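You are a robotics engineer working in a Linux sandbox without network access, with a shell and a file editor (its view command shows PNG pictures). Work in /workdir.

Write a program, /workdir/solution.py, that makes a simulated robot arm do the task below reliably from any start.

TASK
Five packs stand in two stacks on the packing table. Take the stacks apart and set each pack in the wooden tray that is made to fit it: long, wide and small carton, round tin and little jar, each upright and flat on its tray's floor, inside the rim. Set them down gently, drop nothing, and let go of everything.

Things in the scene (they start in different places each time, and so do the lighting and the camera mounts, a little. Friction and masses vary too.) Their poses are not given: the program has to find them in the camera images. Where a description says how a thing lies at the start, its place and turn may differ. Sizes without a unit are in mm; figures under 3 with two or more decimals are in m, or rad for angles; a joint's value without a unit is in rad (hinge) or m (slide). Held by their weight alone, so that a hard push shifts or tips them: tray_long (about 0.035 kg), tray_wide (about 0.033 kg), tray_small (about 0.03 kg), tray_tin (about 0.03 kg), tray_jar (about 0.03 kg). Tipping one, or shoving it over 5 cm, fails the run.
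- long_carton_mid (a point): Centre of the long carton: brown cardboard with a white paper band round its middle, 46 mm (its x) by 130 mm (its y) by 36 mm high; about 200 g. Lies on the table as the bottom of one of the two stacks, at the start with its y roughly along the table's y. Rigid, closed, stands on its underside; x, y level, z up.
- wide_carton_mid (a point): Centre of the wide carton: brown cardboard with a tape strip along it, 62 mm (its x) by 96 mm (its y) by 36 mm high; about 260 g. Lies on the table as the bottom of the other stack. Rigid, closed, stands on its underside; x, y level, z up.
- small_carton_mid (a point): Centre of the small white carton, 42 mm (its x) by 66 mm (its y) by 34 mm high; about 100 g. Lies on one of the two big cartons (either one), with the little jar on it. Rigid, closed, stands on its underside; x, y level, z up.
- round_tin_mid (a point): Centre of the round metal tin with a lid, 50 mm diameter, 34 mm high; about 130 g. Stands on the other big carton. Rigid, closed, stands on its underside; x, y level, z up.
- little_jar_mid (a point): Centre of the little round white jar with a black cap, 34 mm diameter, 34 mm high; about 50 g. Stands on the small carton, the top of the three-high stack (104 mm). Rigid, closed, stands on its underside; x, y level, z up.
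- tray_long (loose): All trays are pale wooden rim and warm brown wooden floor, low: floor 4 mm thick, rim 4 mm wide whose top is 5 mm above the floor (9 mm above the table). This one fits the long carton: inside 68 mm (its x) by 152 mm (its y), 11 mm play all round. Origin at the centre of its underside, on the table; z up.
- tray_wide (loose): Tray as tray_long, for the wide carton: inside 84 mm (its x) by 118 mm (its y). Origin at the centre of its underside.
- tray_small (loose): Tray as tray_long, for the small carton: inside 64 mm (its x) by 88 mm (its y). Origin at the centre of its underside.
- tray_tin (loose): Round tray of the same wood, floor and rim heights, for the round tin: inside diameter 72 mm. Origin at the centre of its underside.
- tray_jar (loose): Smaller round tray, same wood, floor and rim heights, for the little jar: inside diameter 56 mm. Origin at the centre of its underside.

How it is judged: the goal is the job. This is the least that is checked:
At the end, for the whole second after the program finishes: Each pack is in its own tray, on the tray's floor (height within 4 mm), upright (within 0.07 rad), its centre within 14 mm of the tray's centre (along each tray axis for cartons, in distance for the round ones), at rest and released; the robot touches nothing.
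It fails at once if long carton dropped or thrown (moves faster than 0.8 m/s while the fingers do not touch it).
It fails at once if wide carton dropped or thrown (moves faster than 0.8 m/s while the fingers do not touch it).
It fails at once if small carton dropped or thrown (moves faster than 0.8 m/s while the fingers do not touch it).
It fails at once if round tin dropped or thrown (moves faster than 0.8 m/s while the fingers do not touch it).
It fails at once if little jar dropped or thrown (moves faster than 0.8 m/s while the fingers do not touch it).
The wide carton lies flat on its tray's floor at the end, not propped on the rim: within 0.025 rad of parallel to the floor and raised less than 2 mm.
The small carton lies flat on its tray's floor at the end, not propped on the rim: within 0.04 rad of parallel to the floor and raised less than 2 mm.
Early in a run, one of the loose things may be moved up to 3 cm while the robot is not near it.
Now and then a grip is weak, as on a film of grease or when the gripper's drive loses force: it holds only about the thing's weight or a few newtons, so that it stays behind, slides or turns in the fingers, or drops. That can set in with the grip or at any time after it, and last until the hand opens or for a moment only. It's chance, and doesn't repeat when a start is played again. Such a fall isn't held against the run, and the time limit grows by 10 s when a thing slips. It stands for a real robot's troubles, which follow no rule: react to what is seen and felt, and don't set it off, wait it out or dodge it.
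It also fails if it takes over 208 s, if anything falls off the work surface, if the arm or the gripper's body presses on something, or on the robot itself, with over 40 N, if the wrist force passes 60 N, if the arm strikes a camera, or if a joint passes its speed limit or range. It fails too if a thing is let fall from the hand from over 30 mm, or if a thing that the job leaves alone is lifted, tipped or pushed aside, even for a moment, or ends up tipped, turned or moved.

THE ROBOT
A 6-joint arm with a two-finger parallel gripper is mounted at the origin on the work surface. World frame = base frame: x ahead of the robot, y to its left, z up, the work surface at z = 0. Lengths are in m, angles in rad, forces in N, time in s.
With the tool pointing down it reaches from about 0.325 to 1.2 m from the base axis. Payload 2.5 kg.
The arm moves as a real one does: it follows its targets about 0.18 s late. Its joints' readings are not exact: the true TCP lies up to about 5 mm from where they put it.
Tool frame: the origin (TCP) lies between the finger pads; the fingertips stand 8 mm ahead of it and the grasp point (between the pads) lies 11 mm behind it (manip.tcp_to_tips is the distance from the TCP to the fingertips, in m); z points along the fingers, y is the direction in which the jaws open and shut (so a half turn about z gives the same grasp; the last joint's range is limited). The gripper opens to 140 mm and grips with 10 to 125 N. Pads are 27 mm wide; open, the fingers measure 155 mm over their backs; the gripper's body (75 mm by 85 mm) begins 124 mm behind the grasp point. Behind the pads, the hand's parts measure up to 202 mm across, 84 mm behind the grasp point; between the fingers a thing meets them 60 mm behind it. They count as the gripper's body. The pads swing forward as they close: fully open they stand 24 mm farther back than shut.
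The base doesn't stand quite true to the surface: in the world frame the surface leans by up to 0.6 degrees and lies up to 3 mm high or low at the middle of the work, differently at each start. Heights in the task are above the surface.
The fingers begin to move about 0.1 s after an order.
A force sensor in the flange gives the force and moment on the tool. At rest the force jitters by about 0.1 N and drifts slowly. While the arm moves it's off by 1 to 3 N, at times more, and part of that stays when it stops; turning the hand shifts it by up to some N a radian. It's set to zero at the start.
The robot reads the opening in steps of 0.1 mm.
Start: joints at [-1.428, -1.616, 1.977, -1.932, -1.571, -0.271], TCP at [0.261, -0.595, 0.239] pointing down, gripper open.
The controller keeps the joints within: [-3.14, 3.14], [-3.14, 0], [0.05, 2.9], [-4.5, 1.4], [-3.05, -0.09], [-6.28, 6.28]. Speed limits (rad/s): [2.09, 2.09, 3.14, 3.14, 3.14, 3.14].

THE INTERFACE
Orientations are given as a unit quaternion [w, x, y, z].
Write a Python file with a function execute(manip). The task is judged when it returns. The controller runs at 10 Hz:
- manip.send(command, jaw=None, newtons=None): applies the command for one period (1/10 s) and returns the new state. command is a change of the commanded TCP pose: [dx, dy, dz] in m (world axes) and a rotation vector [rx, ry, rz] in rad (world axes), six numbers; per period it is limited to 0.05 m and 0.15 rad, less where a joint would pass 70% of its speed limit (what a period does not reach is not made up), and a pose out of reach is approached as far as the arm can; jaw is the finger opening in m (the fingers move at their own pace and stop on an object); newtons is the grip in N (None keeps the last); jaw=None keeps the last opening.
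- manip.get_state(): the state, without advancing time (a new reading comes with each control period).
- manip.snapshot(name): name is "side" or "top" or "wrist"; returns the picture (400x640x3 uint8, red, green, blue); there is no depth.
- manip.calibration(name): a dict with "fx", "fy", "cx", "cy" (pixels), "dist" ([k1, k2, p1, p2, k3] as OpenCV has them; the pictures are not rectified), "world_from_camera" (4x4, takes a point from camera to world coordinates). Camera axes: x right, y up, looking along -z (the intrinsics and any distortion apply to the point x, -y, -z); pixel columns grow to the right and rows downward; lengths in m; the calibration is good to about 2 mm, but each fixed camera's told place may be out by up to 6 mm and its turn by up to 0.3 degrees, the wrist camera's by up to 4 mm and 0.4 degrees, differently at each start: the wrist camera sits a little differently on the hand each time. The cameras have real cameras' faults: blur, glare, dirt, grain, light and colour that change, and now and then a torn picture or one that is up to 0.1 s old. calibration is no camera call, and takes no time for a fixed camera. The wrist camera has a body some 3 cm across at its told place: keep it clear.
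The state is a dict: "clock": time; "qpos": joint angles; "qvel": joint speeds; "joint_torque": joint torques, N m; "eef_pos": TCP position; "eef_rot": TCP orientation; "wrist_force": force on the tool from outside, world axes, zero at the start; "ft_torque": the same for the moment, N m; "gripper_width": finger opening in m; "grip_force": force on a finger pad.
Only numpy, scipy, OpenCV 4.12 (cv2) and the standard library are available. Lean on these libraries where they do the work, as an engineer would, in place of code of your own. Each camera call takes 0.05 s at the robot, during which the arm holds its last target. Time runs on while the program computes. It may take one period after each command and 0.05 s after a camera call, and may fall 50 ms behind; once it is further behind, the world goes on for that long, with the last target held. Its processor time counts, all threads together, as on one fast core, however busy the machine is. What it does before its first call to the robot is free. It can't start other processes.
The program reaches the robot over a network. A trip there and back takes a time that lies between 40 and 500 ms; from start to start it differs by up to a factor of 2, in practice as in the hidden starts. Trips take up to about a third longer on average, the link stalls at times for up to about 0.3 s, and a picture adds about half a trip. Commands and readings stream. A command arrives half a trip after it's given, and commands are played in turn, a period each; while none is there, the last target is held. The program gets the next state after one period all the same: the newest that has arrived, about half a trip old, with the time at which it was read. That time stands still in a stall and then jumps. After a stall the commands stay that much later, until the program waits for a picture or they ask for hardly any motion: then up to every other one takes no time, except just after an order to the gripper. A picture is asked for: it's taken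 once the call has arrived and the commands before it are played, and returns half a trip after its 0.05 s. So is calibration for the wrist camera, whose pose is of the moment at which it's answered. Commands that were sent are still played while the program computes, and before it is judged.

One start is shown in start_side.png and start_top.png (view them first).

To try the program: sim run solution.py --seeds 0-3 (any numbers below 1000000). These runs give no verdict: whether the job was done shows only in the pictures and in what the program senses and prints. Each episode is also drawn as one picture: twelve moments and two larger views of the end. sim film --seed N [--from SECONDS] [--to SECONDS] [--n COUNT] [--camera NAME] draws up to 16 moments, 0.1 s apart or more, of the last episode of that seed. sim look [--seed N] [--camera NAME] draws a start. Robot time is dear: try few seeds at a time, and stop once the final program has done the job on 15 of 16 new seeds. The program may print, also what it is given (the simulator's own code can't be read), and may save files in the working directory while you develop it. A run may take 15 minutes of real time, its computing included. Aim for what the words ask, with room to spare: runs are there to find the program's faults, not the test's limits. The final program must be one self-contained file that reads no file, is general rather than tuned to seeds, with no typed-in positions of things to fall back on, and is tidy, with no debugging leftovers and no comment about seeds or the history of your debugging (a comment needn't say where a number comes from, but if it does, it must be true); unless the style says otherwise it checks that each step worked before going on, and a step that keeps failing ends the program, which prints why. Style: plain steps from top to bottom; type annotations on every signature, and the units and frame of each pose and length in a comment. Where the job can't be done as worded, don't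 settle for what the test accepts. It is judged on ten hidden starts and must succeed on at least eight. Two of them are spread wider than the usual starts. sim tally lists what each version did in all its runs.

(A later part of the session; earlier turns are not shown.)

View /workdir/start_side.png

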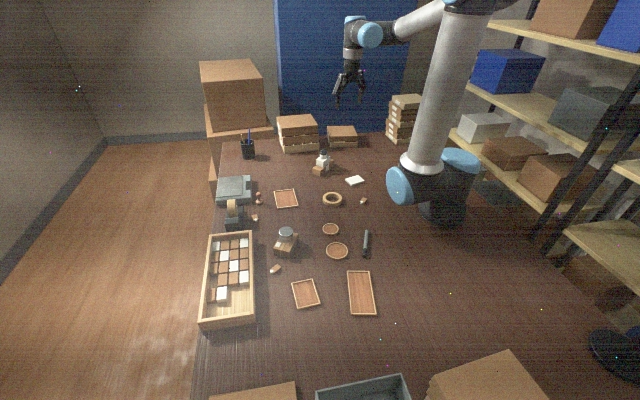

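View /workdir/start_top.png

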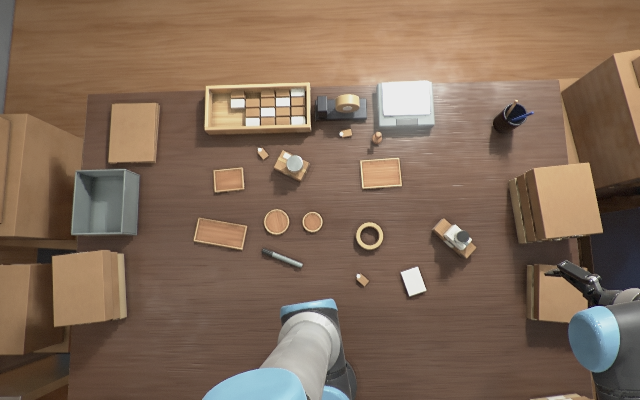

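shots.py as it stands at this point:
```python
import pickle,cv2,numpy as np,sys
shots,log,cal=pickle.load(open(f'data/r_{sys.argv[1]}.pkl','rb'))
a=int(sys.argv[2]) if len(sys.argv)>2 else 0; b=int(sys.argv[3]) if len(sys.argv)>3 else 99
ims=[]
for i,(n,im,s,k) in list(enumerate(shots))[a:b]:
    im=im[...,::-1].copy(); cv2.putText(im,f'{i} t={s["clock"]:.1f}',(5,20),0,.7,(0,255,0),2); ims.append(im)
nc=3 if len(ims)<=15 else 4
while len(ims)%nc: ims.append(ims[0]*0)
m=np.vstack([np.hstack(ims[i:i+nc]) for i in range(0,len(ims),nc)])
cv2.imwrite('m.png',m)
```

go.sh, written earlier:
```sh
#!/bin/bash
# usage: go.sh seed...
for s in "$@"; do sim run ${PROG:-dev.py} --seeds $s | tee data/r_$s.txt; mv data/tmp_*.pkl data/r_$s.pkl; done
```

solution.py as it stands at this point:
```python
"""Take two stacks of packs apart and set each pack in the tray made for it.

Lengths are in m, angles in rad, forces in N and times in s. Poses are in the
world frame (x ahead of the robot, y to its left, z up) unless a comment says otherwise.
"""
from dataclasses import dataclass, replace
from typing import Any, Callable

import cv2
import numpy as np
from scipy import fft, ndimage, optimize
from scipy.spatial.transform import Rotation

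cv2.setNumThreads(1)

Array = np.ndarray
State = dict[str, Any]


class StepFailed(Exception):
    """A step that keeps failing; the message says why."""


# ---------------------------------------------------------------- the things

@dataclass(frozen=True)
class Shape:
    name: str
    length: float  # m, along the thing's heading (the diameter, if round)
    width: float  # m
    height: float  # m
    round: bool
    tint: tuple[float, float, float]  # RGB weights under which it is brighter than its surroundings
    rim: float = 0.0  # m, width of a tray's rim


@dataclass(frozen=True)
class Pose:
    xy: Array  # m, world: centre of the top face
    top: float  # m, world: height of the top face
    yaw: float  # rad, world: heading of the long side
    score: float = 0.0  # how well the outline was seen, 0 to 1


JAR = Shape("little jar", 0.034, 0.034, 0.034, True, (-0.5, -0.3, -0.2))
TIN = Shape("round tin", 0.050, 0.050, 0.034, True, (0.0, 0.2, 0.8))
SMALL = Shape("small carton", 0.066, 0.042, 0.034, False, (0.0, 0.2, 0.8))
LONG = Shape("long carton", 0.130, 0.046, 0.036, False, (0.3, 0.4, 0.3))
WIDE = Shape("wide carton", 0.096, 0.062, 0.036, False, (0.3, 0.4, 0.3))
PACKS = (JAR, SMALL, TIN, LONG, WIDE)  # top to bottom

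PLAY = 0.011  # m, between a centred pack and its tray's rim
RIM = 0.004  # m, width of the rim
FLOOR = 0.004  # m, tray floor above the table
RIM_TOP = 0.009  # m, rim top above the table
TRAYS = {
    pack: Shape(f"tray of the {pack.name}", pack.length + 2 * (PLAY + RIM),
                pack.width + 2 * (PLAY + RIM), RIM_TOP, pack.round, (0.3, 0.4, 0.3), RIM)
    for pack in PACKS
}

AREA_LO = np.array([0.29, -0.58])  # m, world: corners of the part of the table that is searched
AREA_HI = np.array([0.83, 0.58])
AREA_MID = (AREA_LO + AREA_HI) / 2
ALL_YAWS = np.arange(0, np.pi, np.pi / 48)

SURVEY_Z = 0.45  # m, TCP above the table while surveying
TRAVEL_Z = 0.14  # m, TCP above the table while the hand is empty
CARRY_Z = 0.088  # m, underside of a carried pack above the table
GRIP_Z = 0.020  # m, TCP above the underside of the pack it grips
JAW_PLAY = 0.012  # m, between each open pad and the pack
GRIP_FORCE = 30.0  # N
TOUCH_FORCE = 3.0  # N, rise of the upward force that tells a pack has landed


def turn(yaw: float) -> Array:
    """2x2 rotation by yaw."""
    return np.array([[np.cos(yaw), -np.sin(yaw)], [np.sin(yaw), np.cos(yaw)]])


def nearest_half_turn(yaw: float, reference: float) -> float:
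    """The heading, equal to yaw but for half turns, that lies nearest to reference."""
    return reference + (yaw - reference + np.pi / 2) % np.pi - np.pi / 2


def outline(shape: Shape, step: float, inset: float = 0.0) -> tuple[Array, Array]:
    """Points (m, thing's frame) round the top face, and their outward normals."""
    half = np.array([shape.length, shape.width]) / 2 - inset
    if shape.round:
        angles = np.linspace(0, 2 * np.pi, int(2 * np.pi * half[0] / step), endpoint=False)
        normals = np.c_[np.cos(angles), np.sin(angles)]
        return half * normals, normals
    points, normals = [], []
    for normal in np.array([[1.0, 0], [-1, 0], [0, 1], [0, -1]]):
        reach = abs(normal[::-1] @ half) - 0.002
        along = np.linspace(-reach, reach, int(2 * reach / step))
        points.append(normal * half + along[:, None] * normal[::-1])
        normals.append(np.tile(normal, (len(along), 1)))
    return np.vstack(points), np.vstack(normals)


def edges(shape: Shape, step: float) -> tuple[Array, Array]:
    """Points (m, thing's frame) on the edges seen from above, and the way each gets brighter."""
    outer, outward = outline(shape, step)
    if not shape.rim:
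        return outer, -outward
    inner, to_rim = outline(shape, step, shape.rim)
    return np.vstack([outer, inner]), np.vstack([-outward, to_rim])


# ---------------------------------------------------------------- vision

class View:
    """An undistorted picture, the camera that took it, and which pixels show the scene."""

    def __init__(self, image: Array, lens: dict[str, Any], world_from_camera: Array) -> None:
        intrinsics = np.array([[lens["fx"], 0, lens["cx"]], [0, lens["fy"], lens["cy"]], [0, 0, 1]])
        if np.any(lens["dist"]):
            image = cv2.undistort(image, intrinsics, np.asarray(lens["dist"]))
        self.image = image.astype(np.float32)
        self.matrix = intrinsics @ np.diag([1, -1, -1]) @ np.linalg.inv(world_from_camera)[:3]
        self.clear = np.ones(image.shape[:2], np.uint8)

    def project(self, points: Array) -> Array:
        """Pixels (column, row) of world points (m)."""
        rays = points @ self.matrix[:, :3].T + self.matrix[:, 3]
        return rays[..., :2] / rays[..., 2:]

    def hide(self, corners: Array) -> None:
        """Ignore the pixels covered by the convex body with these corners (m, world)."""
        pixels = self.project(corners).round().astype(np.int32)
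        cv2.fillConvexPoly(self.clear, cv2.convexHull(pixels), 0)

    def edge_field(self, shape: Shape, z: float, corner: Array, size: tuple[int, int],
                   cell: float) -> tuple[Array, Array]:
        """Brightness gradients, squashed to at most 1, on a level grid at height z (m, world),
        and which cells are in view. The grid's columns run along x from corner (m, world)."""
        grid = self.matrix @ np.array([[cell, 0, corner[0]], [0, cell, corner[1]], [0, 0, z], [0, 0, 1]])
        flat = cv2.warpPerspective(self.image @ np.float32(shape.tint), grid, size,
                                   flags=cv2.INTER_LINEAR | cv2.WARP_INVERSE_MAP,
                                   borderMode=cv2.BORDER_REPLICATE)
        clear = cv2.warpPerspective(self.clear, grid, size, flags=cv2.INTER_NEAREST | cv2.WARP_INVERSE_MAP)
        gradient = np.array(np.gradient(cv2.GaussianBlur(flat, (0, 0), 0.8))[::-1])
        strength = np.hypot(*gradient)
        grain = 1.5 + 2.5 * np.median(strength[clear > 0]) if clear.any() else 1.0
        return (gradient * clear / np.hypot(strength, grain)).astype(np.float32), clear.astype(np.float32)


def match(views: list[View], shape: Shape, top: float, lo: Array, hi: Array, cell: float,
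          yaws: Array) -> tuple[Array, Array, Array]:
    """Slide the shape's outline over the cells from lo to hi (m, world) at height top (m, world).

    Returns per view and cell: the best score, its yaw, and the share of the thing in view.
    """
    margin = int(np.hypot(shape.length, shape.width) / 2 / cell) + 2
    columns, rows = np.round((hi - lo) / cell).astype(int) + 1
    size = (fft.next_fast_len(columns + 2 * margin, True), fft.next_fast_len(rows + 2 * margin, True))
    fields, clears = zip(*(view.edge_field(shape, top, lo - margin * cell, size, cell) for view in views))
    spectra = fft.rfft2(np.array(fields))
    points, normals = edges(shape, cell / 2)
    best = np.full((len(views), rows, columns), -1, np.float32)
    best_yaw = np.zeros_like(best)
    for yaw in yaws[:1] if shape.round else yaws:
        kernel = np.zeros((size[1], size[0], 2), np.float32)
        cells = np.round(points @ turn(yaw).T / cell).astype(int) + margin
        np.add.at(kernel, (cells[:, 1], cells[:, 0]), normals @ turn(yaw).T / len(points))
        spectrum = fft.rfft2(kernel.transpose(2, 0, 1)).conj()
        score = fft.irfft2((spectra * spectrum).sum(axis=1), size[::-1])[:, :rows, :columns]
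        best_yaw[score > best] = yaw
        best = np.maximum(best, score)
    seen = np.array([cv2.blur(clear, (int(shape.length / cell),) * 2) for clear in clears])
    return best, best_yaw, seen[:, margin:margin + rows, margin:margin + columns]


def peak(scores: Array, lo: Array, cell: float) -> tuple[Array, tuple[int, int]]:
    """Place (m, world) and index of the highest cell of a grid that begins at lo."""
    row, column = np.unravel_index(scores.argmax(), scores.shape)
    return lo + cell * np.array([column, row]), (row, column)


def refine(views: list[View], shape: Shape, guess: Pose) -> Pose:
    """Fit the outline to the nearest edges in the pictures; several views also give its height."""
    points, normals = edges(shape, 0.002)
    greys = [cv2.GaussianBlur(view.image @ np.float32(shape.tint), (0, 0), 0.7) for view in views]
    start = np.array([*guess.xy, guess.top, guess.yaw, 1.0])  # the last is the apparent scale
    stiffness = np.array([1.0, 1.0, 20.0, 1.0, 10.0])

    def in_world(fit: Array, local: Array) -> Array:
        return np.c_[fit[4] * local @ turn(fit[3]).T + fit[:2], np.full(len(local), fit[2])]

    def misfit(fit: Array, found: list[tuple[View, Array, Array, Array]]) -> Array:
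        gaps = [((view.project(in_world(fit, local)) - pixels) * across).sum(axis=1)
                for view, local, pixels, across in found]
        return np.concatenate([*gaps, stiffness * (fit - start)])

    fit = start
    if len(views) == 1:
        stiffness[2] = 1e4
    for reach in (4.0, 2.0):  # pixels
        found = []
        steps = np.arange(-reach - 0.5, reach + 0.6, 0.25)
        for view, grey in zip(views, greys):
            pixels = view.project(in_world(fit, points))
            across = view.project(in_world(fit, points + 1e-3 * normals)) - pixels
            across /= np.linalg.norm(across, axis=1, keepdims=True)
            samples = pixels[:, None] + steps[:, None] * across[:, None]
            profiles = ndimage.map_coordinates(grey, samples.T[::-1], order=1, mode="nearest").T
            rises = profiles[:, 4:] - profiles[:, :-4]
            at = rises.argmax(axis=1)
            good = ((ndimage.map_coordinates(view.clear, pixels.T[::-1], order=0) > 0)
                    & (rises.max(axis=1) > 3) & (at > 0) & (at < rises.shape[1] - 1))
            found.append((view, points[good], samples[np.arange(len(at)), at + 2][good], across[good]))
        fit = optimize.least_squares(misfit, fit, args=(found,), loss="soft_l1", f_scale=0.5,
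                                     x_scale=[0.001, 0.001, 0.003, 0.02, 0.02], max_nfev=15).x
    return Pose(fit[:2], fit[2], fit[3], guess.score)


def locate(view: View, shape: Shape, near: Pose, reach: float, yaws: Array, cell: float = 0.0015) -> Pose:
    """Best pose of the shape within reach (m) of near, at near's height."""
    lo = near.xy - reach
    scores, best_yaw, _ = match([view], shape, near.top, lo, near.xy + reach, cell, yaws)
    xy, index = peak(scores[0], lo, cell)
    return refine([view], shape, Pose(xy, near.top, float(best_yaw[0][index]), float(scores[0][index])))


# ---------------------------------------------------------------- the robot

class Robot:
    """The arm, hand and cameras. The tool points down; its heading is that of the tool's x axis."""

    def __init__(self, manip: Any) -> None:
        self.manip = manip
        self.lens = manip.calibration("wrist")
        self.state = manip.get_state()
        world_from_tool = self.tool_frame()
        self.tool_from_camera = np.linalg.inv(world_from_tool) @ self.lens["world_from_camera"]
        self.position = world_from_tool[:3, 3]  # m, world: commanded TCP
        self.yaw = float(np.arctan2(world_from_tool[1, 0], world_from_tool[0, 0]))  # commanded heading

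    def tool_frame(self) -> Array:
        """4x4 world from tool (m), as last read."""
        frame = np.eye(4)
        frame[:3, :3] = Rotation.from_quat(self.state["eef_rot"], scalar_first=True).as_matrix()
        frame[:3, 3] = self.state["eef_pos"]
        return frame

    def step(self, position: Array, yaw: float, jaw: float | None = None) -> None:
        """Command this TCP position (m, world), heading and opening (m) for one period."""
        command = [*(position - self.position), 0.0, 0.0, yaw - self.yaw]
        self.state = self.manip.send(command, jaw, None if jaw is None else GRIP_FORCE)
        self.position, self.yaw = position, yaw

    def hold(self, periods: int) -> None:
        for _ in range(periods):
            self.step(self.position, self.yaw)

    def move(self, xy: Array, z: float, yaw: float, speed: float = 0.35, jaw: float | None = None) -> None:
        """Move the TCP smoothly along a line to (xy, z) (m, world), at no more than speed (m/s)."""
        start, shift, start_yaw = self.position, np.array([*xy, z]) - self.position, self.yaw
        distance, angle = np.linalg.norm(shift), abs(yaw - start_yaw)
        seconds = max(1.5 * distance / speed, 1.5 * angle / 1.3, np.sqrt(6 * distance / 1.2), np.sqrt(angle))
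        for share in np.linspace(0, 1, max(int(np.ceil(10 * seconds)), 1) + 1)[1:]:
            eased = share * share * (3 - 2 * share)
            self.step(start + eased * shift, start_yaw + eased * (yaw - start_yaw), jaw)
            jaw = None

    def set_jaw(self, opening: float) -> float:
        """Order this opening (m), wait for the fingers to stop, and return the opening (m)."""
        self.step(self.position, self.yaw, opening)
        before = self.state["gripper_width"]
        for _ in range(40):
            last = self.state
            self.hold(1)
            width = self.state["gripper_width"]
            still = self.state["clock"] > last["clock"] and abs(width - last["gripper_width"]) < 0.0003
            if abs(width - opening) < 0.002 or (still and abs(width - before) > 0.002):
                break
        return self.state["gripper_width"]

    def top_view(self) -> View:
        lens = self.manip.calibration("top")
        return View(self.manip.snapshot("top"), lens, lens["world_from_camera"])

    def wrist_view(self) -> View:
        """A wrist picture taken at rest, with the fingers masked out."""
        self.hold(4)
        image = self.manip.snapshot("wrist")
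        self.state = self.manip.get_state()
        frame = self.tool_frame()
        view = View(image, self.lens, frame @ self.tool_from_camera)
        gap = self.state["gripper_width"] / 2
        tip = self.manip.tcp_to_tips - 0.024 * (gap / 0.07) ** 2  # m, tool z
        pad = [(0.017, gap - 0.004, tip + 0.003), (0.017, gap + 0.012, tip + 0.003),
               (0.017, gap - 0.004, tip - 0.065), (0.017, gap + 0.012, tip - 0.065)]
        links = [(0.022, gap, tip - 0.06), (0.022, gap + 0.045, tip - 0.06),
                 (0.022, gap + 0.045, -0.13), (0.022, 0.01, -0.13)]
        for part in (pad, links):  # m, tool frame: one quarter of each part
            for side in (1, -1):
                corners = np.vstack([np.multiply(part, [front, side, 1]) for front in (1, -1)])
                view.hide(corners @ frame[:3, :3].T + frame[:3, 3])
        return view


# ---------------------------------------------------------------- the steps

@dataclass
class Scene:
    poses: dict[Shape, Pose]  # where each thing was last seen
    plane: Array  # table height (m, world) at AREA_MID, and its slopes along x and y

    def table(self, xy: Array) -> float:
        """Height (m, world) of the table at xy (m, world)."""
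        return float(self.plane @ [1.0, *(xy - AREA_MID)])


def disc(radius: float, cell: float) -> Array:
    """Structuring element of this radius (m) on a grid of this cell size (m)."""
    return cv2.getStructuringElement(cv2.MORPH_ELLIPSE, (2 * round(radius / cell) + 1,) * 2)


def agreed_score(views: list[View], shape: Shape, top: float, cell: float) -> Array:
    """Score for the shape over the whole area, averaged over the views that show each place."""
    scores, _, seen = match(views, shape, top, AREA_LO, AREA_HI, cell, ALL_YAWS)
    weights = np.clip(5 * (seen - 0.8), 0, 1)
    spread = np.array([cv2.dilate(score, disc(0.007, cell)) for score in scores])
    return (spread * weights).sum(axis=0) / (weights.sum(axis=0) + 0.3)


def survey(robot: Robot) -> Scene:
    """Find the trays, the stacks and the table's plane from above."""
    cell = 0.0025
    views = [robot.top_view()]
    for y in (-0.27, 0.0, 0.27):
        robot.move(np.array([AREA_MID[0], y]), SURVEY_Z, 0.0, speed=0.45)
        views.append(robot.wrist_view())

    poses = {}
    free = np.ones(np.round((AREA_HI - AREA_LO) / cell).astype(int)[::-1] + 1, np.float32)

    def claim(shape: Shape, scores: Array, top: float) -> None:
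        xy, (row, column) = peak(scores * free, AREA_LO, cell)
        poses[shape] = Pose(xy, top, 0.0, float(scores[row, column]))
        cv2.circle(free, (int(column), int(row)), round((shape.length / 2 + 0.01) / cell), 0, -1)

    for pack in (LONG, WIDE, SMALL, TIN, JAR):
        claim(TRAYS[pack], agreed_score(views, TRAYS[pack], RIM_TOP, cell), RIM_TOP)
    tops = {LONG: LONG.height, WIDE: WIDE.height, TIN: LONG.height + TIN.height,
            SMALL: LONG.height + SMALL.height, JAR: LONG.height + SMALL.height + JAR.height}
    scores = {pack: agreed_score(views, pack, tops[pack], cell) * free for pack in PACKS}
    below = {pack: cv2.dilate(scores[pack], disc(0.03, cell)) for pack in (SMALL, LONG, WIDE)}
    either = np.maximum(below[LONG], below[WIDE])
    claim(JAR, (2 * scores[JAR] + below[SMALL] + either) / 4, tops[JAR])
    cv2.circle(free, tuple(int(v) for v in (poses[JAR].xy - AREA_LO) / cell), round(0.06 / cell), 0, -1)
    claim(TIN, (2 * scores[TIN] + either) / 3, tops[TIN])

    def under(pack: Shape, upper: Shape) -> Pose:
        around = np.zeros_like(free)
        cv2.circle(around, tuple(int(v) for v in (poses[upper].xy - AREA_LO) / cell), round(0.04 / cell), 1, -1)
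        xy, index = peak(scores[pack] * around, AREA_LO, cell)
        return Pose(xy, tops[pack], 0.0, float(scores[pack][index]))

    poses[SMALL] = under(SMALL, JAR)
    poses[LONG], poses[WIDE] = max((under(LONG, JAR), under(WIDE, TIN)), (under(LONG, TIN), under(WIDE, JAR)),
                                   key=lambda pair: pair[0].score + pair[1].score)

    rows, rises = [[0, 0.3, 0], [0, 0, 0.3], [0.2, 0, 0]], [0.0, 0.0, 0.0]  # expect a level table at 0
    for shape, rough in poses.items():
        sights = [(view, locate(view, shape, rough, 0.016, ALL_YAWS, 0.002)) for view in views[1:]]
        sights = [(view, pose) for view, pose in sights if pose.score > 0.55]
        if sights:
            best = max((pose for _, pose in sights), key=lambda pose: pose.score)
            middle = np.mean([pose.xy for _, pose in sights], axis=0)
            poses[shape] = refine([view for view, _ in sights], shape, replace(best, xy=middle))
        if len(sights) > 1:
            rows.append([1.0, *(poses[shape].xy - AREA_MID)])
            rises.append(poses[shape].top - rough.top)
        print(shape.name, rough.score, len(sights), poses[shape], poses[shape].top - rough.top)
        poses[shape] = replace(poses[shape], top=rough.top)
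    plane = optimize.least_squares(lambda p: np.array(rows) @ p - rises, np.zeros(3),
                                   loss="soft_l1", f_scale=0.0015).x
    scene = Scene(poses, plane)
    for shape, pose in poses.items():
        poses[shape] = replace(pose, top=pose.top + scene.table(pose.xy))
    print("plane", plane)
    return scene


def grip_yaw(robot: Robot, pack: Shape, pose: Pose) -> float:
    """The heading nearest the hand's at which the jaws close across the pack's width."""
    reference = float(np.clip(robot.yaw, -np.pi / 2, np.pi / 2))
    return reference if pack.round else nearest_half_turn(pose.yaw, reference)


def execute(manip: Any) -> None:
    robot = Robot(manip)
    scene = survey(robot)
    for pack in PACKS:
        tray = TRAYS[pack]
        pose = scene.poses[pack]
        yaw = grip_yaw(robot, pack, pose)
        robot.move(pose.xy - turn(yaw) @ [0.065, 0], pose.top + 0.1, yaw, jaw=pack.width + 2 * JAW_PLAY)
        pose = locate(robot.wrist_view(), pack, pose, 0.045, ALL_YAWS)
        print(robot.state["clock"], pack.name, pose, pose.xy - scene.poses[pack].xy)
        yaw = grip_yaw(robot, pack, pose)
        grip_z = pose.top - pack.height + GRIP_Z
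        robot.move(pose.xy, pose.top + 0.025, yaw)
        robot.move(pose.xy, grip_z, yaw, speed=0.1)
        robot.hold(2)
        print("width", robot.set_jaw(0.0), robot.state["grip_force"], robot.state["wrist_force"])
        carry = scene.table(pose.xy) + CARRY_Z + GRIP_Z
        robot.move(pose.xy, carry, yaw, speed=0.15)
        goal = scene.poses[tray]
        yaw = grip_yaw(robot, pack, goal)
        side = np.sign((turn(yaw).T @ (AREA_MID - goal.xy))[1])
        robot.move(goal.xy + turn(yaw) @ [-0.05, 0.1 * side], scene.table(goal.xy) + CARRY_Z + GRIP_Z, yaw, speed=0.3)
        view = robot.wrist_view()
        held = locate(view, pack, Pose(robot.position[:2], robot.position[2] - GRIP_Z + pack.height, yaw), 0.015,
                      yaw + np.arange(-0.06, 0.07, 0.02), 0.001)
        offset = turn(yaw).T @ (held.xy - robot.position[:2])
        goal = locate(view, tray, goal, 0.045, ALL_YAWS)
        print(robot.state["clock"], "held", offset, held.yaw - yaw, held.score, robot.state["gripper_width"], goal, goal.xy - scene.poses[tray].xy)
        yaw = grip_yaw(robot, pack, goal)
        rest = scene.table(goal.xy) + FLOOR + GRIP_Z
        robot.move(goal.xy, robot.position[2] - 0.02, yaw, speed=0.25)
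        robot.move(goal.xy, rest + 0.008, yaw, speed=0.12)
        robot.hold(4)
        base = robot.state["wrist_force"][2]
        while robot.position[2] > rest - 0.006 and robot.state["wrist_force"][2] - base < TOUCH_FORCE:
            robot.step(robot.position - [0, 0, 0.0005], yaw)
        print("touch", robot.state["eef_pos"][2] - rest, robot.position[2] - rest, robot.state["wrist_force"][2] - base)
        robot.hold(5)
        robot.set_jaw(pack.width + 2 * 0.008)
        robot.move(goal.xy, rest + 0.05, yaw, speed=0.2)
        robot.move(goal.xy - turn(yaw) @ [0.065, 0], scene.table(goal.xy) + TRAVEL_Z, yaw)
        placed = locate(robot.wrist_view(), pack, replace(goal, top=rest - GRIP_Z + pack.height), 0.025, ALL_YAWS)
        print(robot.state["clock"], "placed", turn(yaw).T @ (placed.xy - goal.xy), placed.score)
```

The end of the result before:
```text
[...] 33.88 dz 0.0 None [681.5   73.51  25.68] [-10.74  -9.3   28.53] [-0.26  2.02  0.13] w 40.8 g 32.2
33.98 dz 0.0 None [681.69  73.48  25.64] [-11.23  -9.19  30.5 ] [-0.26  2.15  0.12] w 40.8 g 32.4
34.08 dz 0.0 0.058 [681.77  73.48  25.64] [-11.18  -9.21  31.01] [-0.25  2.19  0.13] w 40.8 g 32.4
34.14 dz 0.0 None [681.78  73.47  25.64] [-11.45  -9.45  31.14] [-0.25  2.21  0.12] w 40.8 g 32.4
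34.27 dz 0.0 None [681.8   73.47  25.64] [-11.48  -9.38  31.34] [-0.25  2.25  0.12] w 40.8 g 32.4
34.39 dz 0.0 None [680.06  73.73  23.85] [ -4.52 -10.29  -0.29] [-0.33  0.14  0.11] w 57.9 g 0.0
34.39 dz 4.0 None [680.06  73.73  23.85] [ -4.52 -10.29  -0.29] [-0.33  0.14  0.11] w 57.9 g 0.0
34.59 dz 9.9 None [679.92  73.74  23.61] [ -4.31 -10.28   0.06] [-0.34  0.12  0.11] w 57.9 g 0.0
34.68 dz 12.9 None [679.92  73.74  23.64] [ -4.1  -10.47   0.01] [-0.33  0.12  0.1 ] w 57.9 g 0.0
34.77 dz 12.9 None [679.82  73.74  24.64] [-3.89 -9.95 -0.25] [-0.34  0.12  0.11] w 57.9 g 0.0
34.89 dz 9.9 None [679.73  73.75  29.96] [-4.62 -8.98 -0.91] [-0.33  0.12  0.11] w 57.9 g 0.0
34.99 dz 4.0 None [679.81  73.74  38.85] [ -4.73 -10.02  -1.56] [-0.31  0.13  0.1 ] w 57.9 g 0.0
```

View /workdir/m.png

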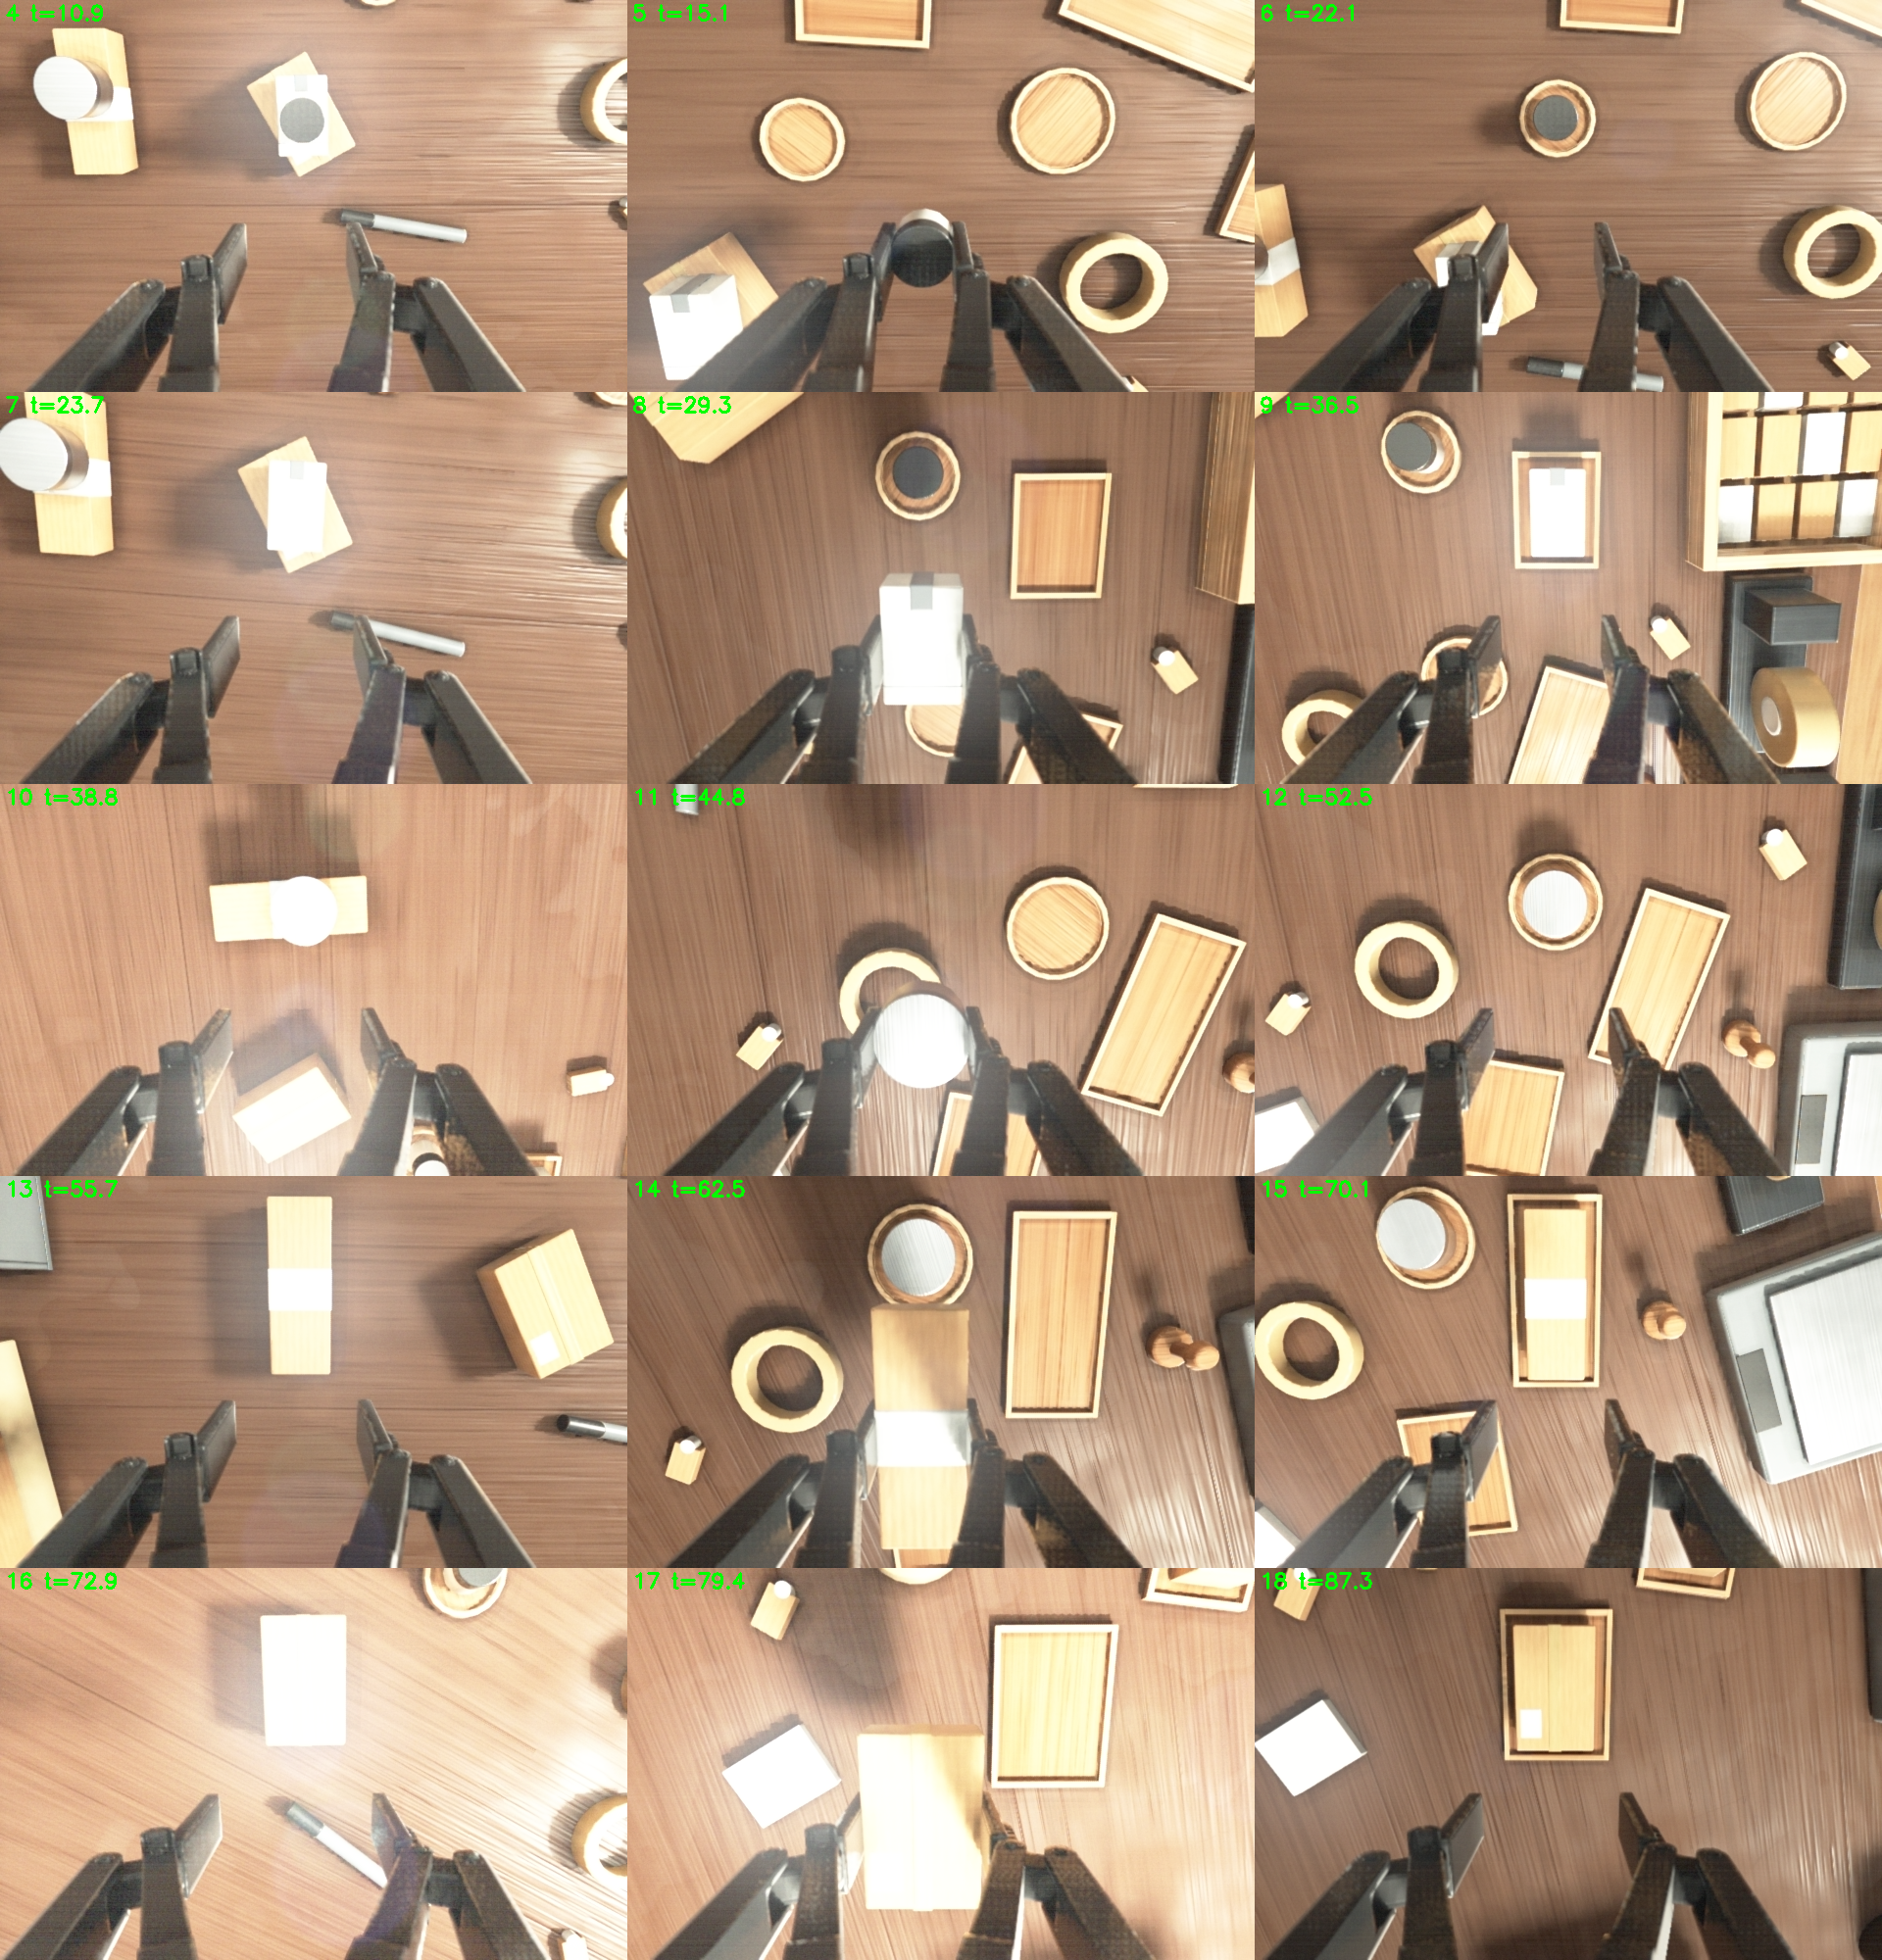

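```bash
cd /workdir; cat > off.py <<'E'
import pickle,numpy as np,cv2,sys
import solution as S
from solution import *
np.set_printoptions(precision=4,suppress=True,linewidth=200)
class Fake:
    tcp_to_tips=.008
    def __init__(s,seed):
        s.shots,s.log,s.cal=pickle.load(open(f'data/r_{seed}.pkl','rb')); s.st=s.cal['wrist'][1]; s.i=0
    def calibration(s,n): return s.cal[n][0]
    def get_state(s): return s.st
    def send(s,*a): return s.st
    def snapshot(s,n):
        n0,im,s.st,_=s.shots[s.i]; s.i+=1; return im
def views(seed):
    f=Fake(seed); r=Robot(f); out=[]
    for i,sh in enumerate(f.shots):
        f.i=i; out.append(r.top_view() if sh[0]=='top' else r.wrist_view()); out[-1].st=sh[2]
    return out
def draw(im,v,shape,p,col=(0,255,0)):
    P,_=edges(shape,.003)
    for u in v.project(np.c_[P@turn(p.yaw).T+p.xy,np.full(len(P),p.top)]): cv2.circle(im,(int(round(u[0])),int(round(u[1]))),0,col,-1)
E
cat > t3.py <<'E'
from off import *
vs=views(0)
for v in vs[1:4]:
    p=locate(v,TRAYS[WIDE],Pose(np.array([.522,-.283]),.009,0),.016,ALL_YAWS,.002); print(p, v.st['eef_pos'])
E
python3 t3.py; python3 shots.py 0 0 4
```

View /workdir/m.png

```text
Pose(xy=array([ 0.5132, -0.292 ]), top=np.float64(0.009000020718869992), yaw=np.float64(1.345403046815797), score=0.7785196304321289) [ 0.56   -0.2701  0.45  ]
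Pose(xy=array([ 0.5238, -0.2799]), top=np.float64(0.009000014479673881), yaw=np.float64(1.3422256080655683), score=0.8294153809547424) [ 0.56   -0.0001  0.45  ]
Pose(xy=array([ 0.5249, -0.2784]), top=np.float64(0.009000027766932301), yaw=np.float64(1.3389459588920996), score=0.2280273139476776) [0.56   0.2699 0.45  ]
```

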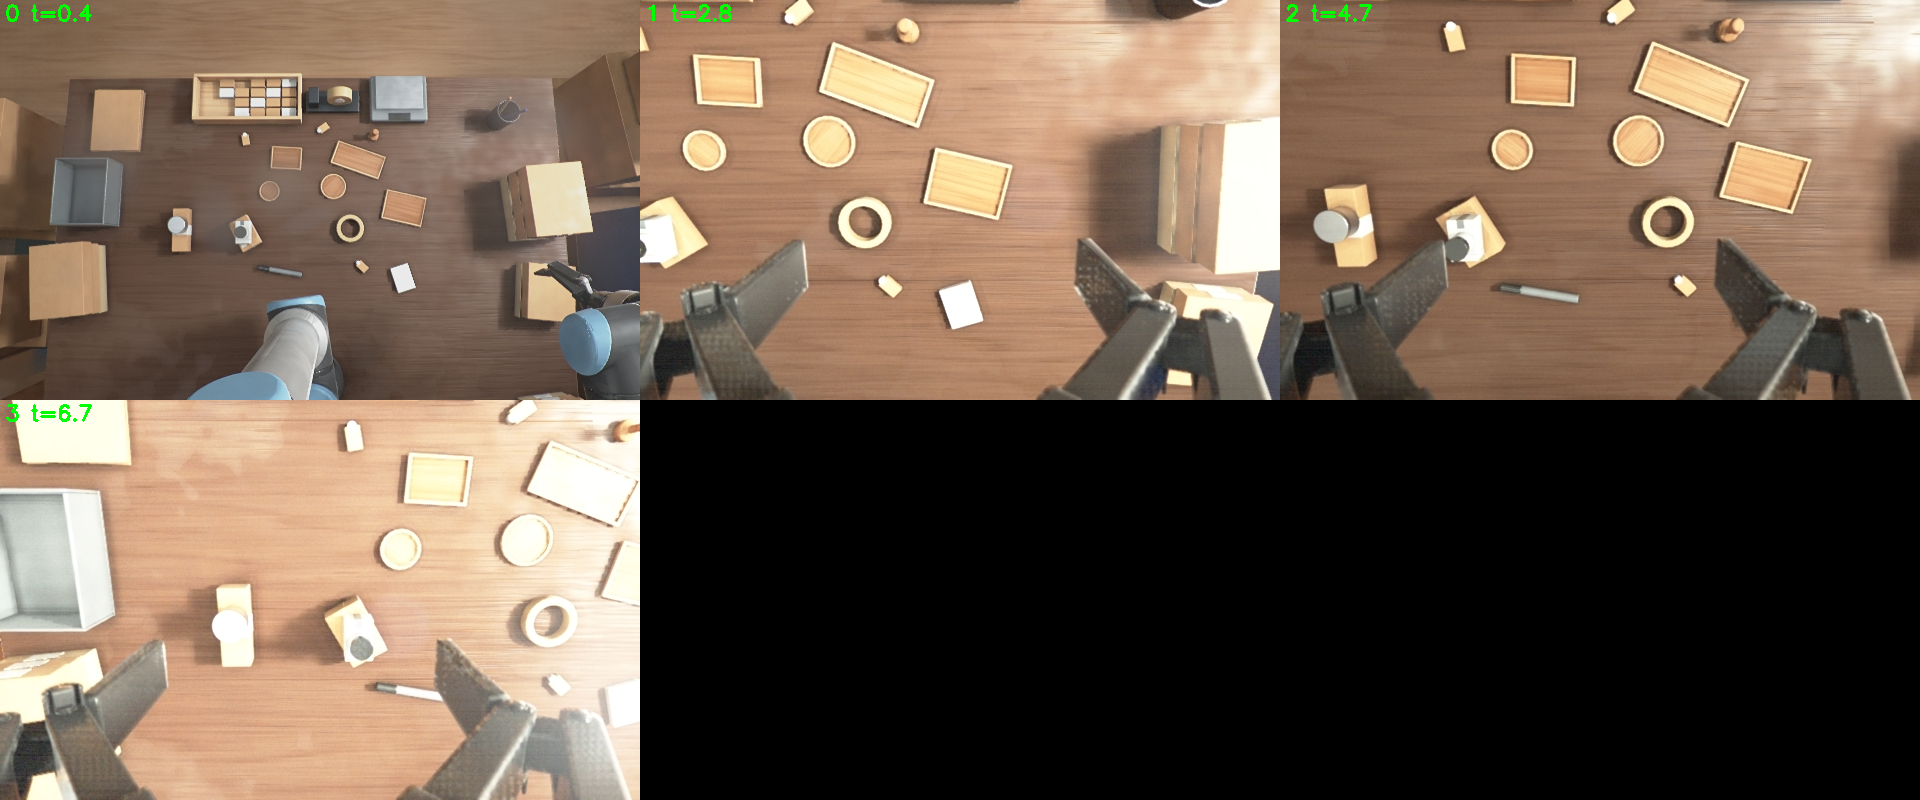

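```bash
cd /workdir; python3 - <<'E'
s=open('solution.py').read()
s=s.replace("GRIP_FORCE = 30.0","GRIP_FORCE = 12.0")
s=s.replace("        if len(sights) > 1:\n","        if len(sights) > 1 and shape.rim and abs(poses[shape].top - rough.top) < 0.012:\n")
s=s.replace("[[0, 0.3, 0], [0, 0, 0.3], [0.2, 0, 0]]","[[0, 0.5, 0], [0, 0, 0.5], [0.3, 0, 0]]")
s=s.replace("""        robot.move(goal.xy, rest + 0.008, yaw, speed=0.12)
        robot.hold(4)
""","""        margin = 0.003 + 0.01 * np.linalg.norm(goal.xy - pose.xy)
        robot.move(goal.xy, rest + margin, yaw, speed=0.12)
        robot.hold(6)
""")
s=s.replace("""rest - 0.006 and""","""rest - margin - 0.004 and""")
s=s.replace("""robot.step(robot.position - [0, 0, 0.0005], yaw)""","""robot.step(np.r_[goal.xy, min(robot.position[2], max(robot.position[2] - 0.0006, robot.state["eef_pos"][2] - 0.0015))], yaw)""")
s=s.replace("""        robot.hold(5)
        robot.set_jaw(pack.width + 2 * 0.008)""","""        print("TRUTH", pose.xy, goal.xy, robot.state["eef_pos"][2] - FLOOR - GRIP_Z - scene.table(pose.xy))
        if pack in (JAR, WIDE): robot.move(goal.xy, robot.position[2] - 0.003, yaw, speed=0.005)
        robot.hold(6)
        print("push", robot.state["wrist_force"][2] - base)
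        robot.set_jaw(pack.width + 2 * 0.008)""")
open('solution.py','w').write(s)
E
./go.sh 1 2 | cut -c1-220
```

```text
seed 1: ran (84.98 s, 1.92 s of it while the program computed)
  peaks (forces smoothed over 0.04 s; joint_speed as a share of its limit): {'wrist_N': 34.54, 'joint_speed': 0.39}
  printed:
    tray of the long carton 0.5215974450111389 3 Pose(xy=array([ 0.5374, -0.0737]), top=np.float64(0.020425612440955022), yaw=np.float64(1.5954866739954148), score=0.9184297919273376) 0.011425612440955022
    tray of the wide carton 0.509909987449646 0 Pose(xy=array([ 0.3825, -0.45  ]), top=0.009, yaw=0.0, score=0.509909987449646) 0.0
    tray of the small carton 0.7141762375831604 3 Pose(xy=array([0.5505, 0.1926]), top=np.float64(0.008153538944827487), yaw=np.float64(1.4040207273249488), score=0.9015384912490845) -0.0008464610551725121
    tray of the round tin 0.634029746055603 3 Pose(xy=array([0.4412, 0.0709]), top=np.float64(0.009324680550328451), yaw=np.float64(0.0035630744103077104), score=0.8417912721633911) 0.000324680550328452
    tray of the little jar 0.7203390002250671 2 Pose(xy=array([0.3905, 0.2075]), top=np.float64(0.008226017002967944), yaw=np.float64(-0.030359678086193255), score=0.852691650390625) -0.0007739829970320553
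    little jar 0.7107824683189392 3 Pose(xy=array([ 0.6913, -0.0588]), top=np.float64(0.10092132961731808), yaw=np.float64(0.5506996450997556), score=0.9093642234802246) -0.0030786703826819334
    round tin 0.7518070340156555 2 Pose(xy=array([0.4788, 0.423 ]), top=np.float64(0.06858169891874662), yaw=np.float64(0.06953003084821348), score=0.758385181427002) -0.0014183010812533897
    small carton 0.633138120174408 2 Pose(xy=array([ 0.6944, -0.0613]), top=np.float64(0.0707851068400156), yaw=np.float64(1.9152329653748068), score=0.899302065372467) 0.0007851068400155925
    long carton 0.7333391308784485 3 Pose(xy=array([ 0.697 , -0.0651]), top=np.float64(0.03662526311289399), yaw=np.float64(1.863587391679317), score=0.8954941630363464) 0.0006252631128939937
    wide carton 0.7262176275253296 2 Pose(xy=array([0.465 , 0.4134]), top=np.float64(0.046503476294461166), yaw=np.float64(3.006448746922958), score=0.8142384886741638) 0.010503476294461168
    plane [ 0.0005  0.0003 -0.0019]
    10.5333 little jar Pose(xy=array([ 0.6904, -0.0587]), top=np.float64(0.10461855449709466), yaw=np.float64(0.2545544977232556), score=0.9444144368171692) [-0.0008  0.    ]
    width 0.032868 14.433781300031114 [0.5429 4.6637 4.339 ]
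    15.5333 held [0.0007 0.0036] -0.4197113524592679 0.27014777064323425 0.032868 Pose(xy=array([0.3908, 0.2077]), top=np.float64(0.009005216734900295), yaw=np.float64(-0.07152216744768497), score=0.9722227454185486) [0.
    touch 0.0014643848830847364 9.482112879649618e-05 9.351695906132324
    TRUTH [ 0.6904 -0.0587] [0.3908 0.2077] 0.0008511105456835331
    push 34.733745486282864
    23.2583 placed [0.0023 0.0052] 0.6439616680145264
    25.6667 small carton Pose(xy=array([ 0.6981, -0.0618]), top=np.float64(0.07062448934406755), yaw=np.float64(1.9138062035724572), score=0.9779841899871826) [ 0.0036 -0.0005]
    width 0.041448000000000006 12.823929190635681 [-4.2878  1.2203  9.2947]
    30.5083 held [-0.0012  0.0029] 0.018097007723363312 0.37339872121810913 0.041448000000000006 Pose(xy=array([0.5556, 0.1911]), top=np.float64(0.009089268790672655), yaw=np.float64(1.4043592082536598), score=0.93254894
    touch 0.001290561879783679 4.4002999322716174e-05 4.713113776676719
    TRUTH [ 0.6981 -0.0618] [0.5556 0.1911] 0.0007576622496053388
    push 21.619799603094812
    36.825 placed [-0.0012  0.0049] 0.9724829792976379
    38.6417 round tin Pose(xy=array([0.4854, 0.4205]), top=np.float64(0.06962416254463812), yaw=np.float64(0.4271774177102863), score=0.9688255786895752) [ 0.0066 -0.0025]
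    width 0.049368 12.611376545391977 [-3.318  -1.6002  8.2871]
    43.6167 held [-0.0012  0.0032] -0.2088233896957683 0.33118852972984314 0.049368 Pose(xy=array([0.4463, 0.0695]), top=np.float64(0.00928387430754396), yaw=np.float64(-0.030357571402506587), score=0.957996129989624) [ 
    touch -0.0008911188321746553 -0.002029900193055781 4.9805698229731945
    TRUTH [0.4854 0.4205] [0.4463 0.0695] -0.00023392489262224505
    push 21.979803070504804
    50.7833 placed [0.0005 0.0052] 0.9648410081863403
    52.575 long carton Pose(xy=array([ 0.7018, -0.0656]), top=np.float64(0.03663258995802126), yaw=np.float64(1.8697086782941783), score=0.916294515132904) [ 0.0049 -0.0005]
    width 0.045540000000000004 12.930786609649658 [-3.2789  1.0464  8.5596]
    57.0667 held [-0.0012  0.0027] 0.016477804730426593 0.47502371668815613 0.045540000000000004 Pose(xy=array([ 0.5392, -0.0893]), top=np.float64(0.009593458646584016), yaw=np.float64(1.5934605817229592), score=0.753426
    touch 0.0006802424737893525 -0.0004186407613288867 4.919329810750413
    TRUTH [ 0.7018 -0.0656] [ 0.5392 -0.0893] 0.000668941755335
    push 21.480915245761956
    63.4583 placed [-0.0004  0.0047] 0.8606741428375244
    66.175 wide carton Pose(xy=array([0.4632, 0.4211]), top=np.float64(0.03563764085889108), yaw=np.float64(3.0153449154424665), score=0.9587064981460571) [-0.0018  0.0077]
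    width 0.061512000000000004 13.72866690158844 [0.7357 2.9931 4.9482]
    73.8333 held [-0.0028  0.0079] -0.014898647530837228 0.3912130296230316 0.061512000000000004 Pose(xy=array([ 0.3875, -0.4514]), top=np.float64(0.010258709415908082), yaw=np.float64(1.5379185700036881), score=0.886257
    touch -0.00028106330374658844 -0.0015935765584653427 5.941698148538547
    TRUTH [0.4632 0.4211] [ 0.3875 -0.4514] 0.0013596587856520355
    push 36.14311638630367
    83.6083 placed [-0.0022  0.0034] 0.9263265132904053
seed 1 drawn, picture: /workdir/pics/film_6_1.png
1 run
seed 2: stopped at 46.97 s: the force at the wrist passed 60 N (46.97 s, 2.13 s of it while the program computed)
  peaks (forces smoothed over 0.04 s; joint_speed as a share of its limit): {'wrist_N': 68.36, 'joint_speed': 0.49}
  printed:
    tray of the long carton 0.634320855140686 1 Pose(xy=array([0.4063, 0.3404]), top=np.float64(0.0090000169572806), yaw=np.float64(1.3224514562570497), score=0.9306290149688721) 1.6957280600526925e-08
    tray of the wide carton 0.7031408548355103 3 Pose(xy=array([0.5966, 0.0379]), top=np.float64(0.00769475308432253), yaw=np.float64(1.657451472014297), score=0.9258844256401062) -0.001305246915677469
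    tray of the small carton 0.6304748058319092 3 Pose(xy=array([ 0.5837, -0.1671]), top=np.float64(0.008573655387180414), yaw=np.float64(1.345435084421082), score=0.9099900126457214) -0.0004263446128195854
    tray of the round tin 0.7321701049804688 3 Pose(xy=array([0.4168, 0.1605]), top=np.float64(0.004929161375093644), yaw=np.float64(-0.09055664372617814), score=0.9074026346206665) -0.004070838624906355
    tray of the little jar 0.6487116813659668 3 Pose(xy=array([0.4876, 0.0363]), top=np.float64(0.00622787318049308), yaw=np.float64(-0.192855601062689), score=0.9042279124259949) -0.0027721268195069195
    little jar 0.6096874475479126 1 Pose(xy=array([ 0.5276, -0.3595]), top=np.float64(0.10400007465342662), yaw=np.float64(-0.5849665450877687), score=0.7194987535476685) 7.465342660717411e-08
    round tin 0.8335102200508118 2 Pose(xy=array([0.528 , 0.2256]), top=np.float64(0.06932028129916688), yaw=np.float64(0.7468312770564595), score=0.9048682451248169) -0.0006797187008331235
    small carton 0.6512011289596558 2 Pose(xy=array([ 0.5183, -0.3565]), top=np.float64(0.06953349333254205), yaw=np.float64(2.5940175819589473), score=0.7484989762306213) -0.00046650666745795544
    long carton 0.6005802750587463 2 Pose(xy=array([ 0.5145, -0.3509]), top=np.float64(0.03498406212654958), yaw=np.float64(2.5409100934054227), score=0.6448919773101807) -0.0010159378734504176
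    wide carton 0.8281318545341492 2 Pose(xy=array([0.5297, 0.2253]), top=np.float64(0.03552108468698348), yaw=np.float64(1.8514069313011228), score=0.9515340328216553) -0.00047891531301651885
    plane [-0.002   0.0011 -0.0015]
    12.7417 little jar Pose(xy=array([ 0.5262, -0.3596]), top=np.float64(0.10255250331618655), yaw=np.float64(0.0033249631574698083), score=0.9872426390647888) [-0.0014 -0.0001]
    width 0.032868 14.463155187531811 [-0.7536  2.3328  3.7918]
    17.575 held [-0.0014 -0.0001] 0.15584938887095612 0.33730390667915344 0.032868 Pose(xy=array([0.487 , 0.0383]), top=np.float64(0.006904230258046083), yaw=np.float64(-0.18147839789030856), score=0.9689069986343384) [-
    touch 0.002534371796145206 0.0011132743708428434 7.6892300055041
    TRUTH [ 0.5262 -0.3596] [0.487  0.0383] 0.0018837791359527622
    push 34.75033262902712
    25.7917 placed [ 0.0015 -0.0014] 0.9084898233413696
    28.15 small carton Pose(xy=array([ 0.5182, -0.3536]), top=np.float64(0.0685380140148935), yaw=np.float64(2.600625541776171), score=0.9569247961044312) [-0.0001  0.0029]
    width 0.041448000000000006 12.403706163167953 [-1.5252  1.7     4.9329]
    33.2 held [0.0137 0.0107] -0.021735556464706374 0.12873457372188568 0.0 Pose(xy=array([ 0.5868, -0.1614]), top=np.float64(0.007318066512110763), yaw=np.float64(1.3428780486318483), score=0.9194377064704895) [0.003  0
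    touch -0.008043090957930652 -0.009301466345238898 0.026540109475620667
    TRUTH [ 0.5182 -0.3536] [ 0.5868 -0.1614] -0.008263966788281406
    push 15.213486455416069
    43.2333 placed [-0.016   0.0238] 0.32520976662635803
    45.7 round tin Pose(xy=array([0.5296, 0.2311]), top=np.float64(0.06765780200606643), yaw=np.float64(0.5038701171794273), score=0.6650163531303406) [0.0016 0.0054]
seed 2 drawn, picture: /workdir/pics/film_7_2.png
1 run
```

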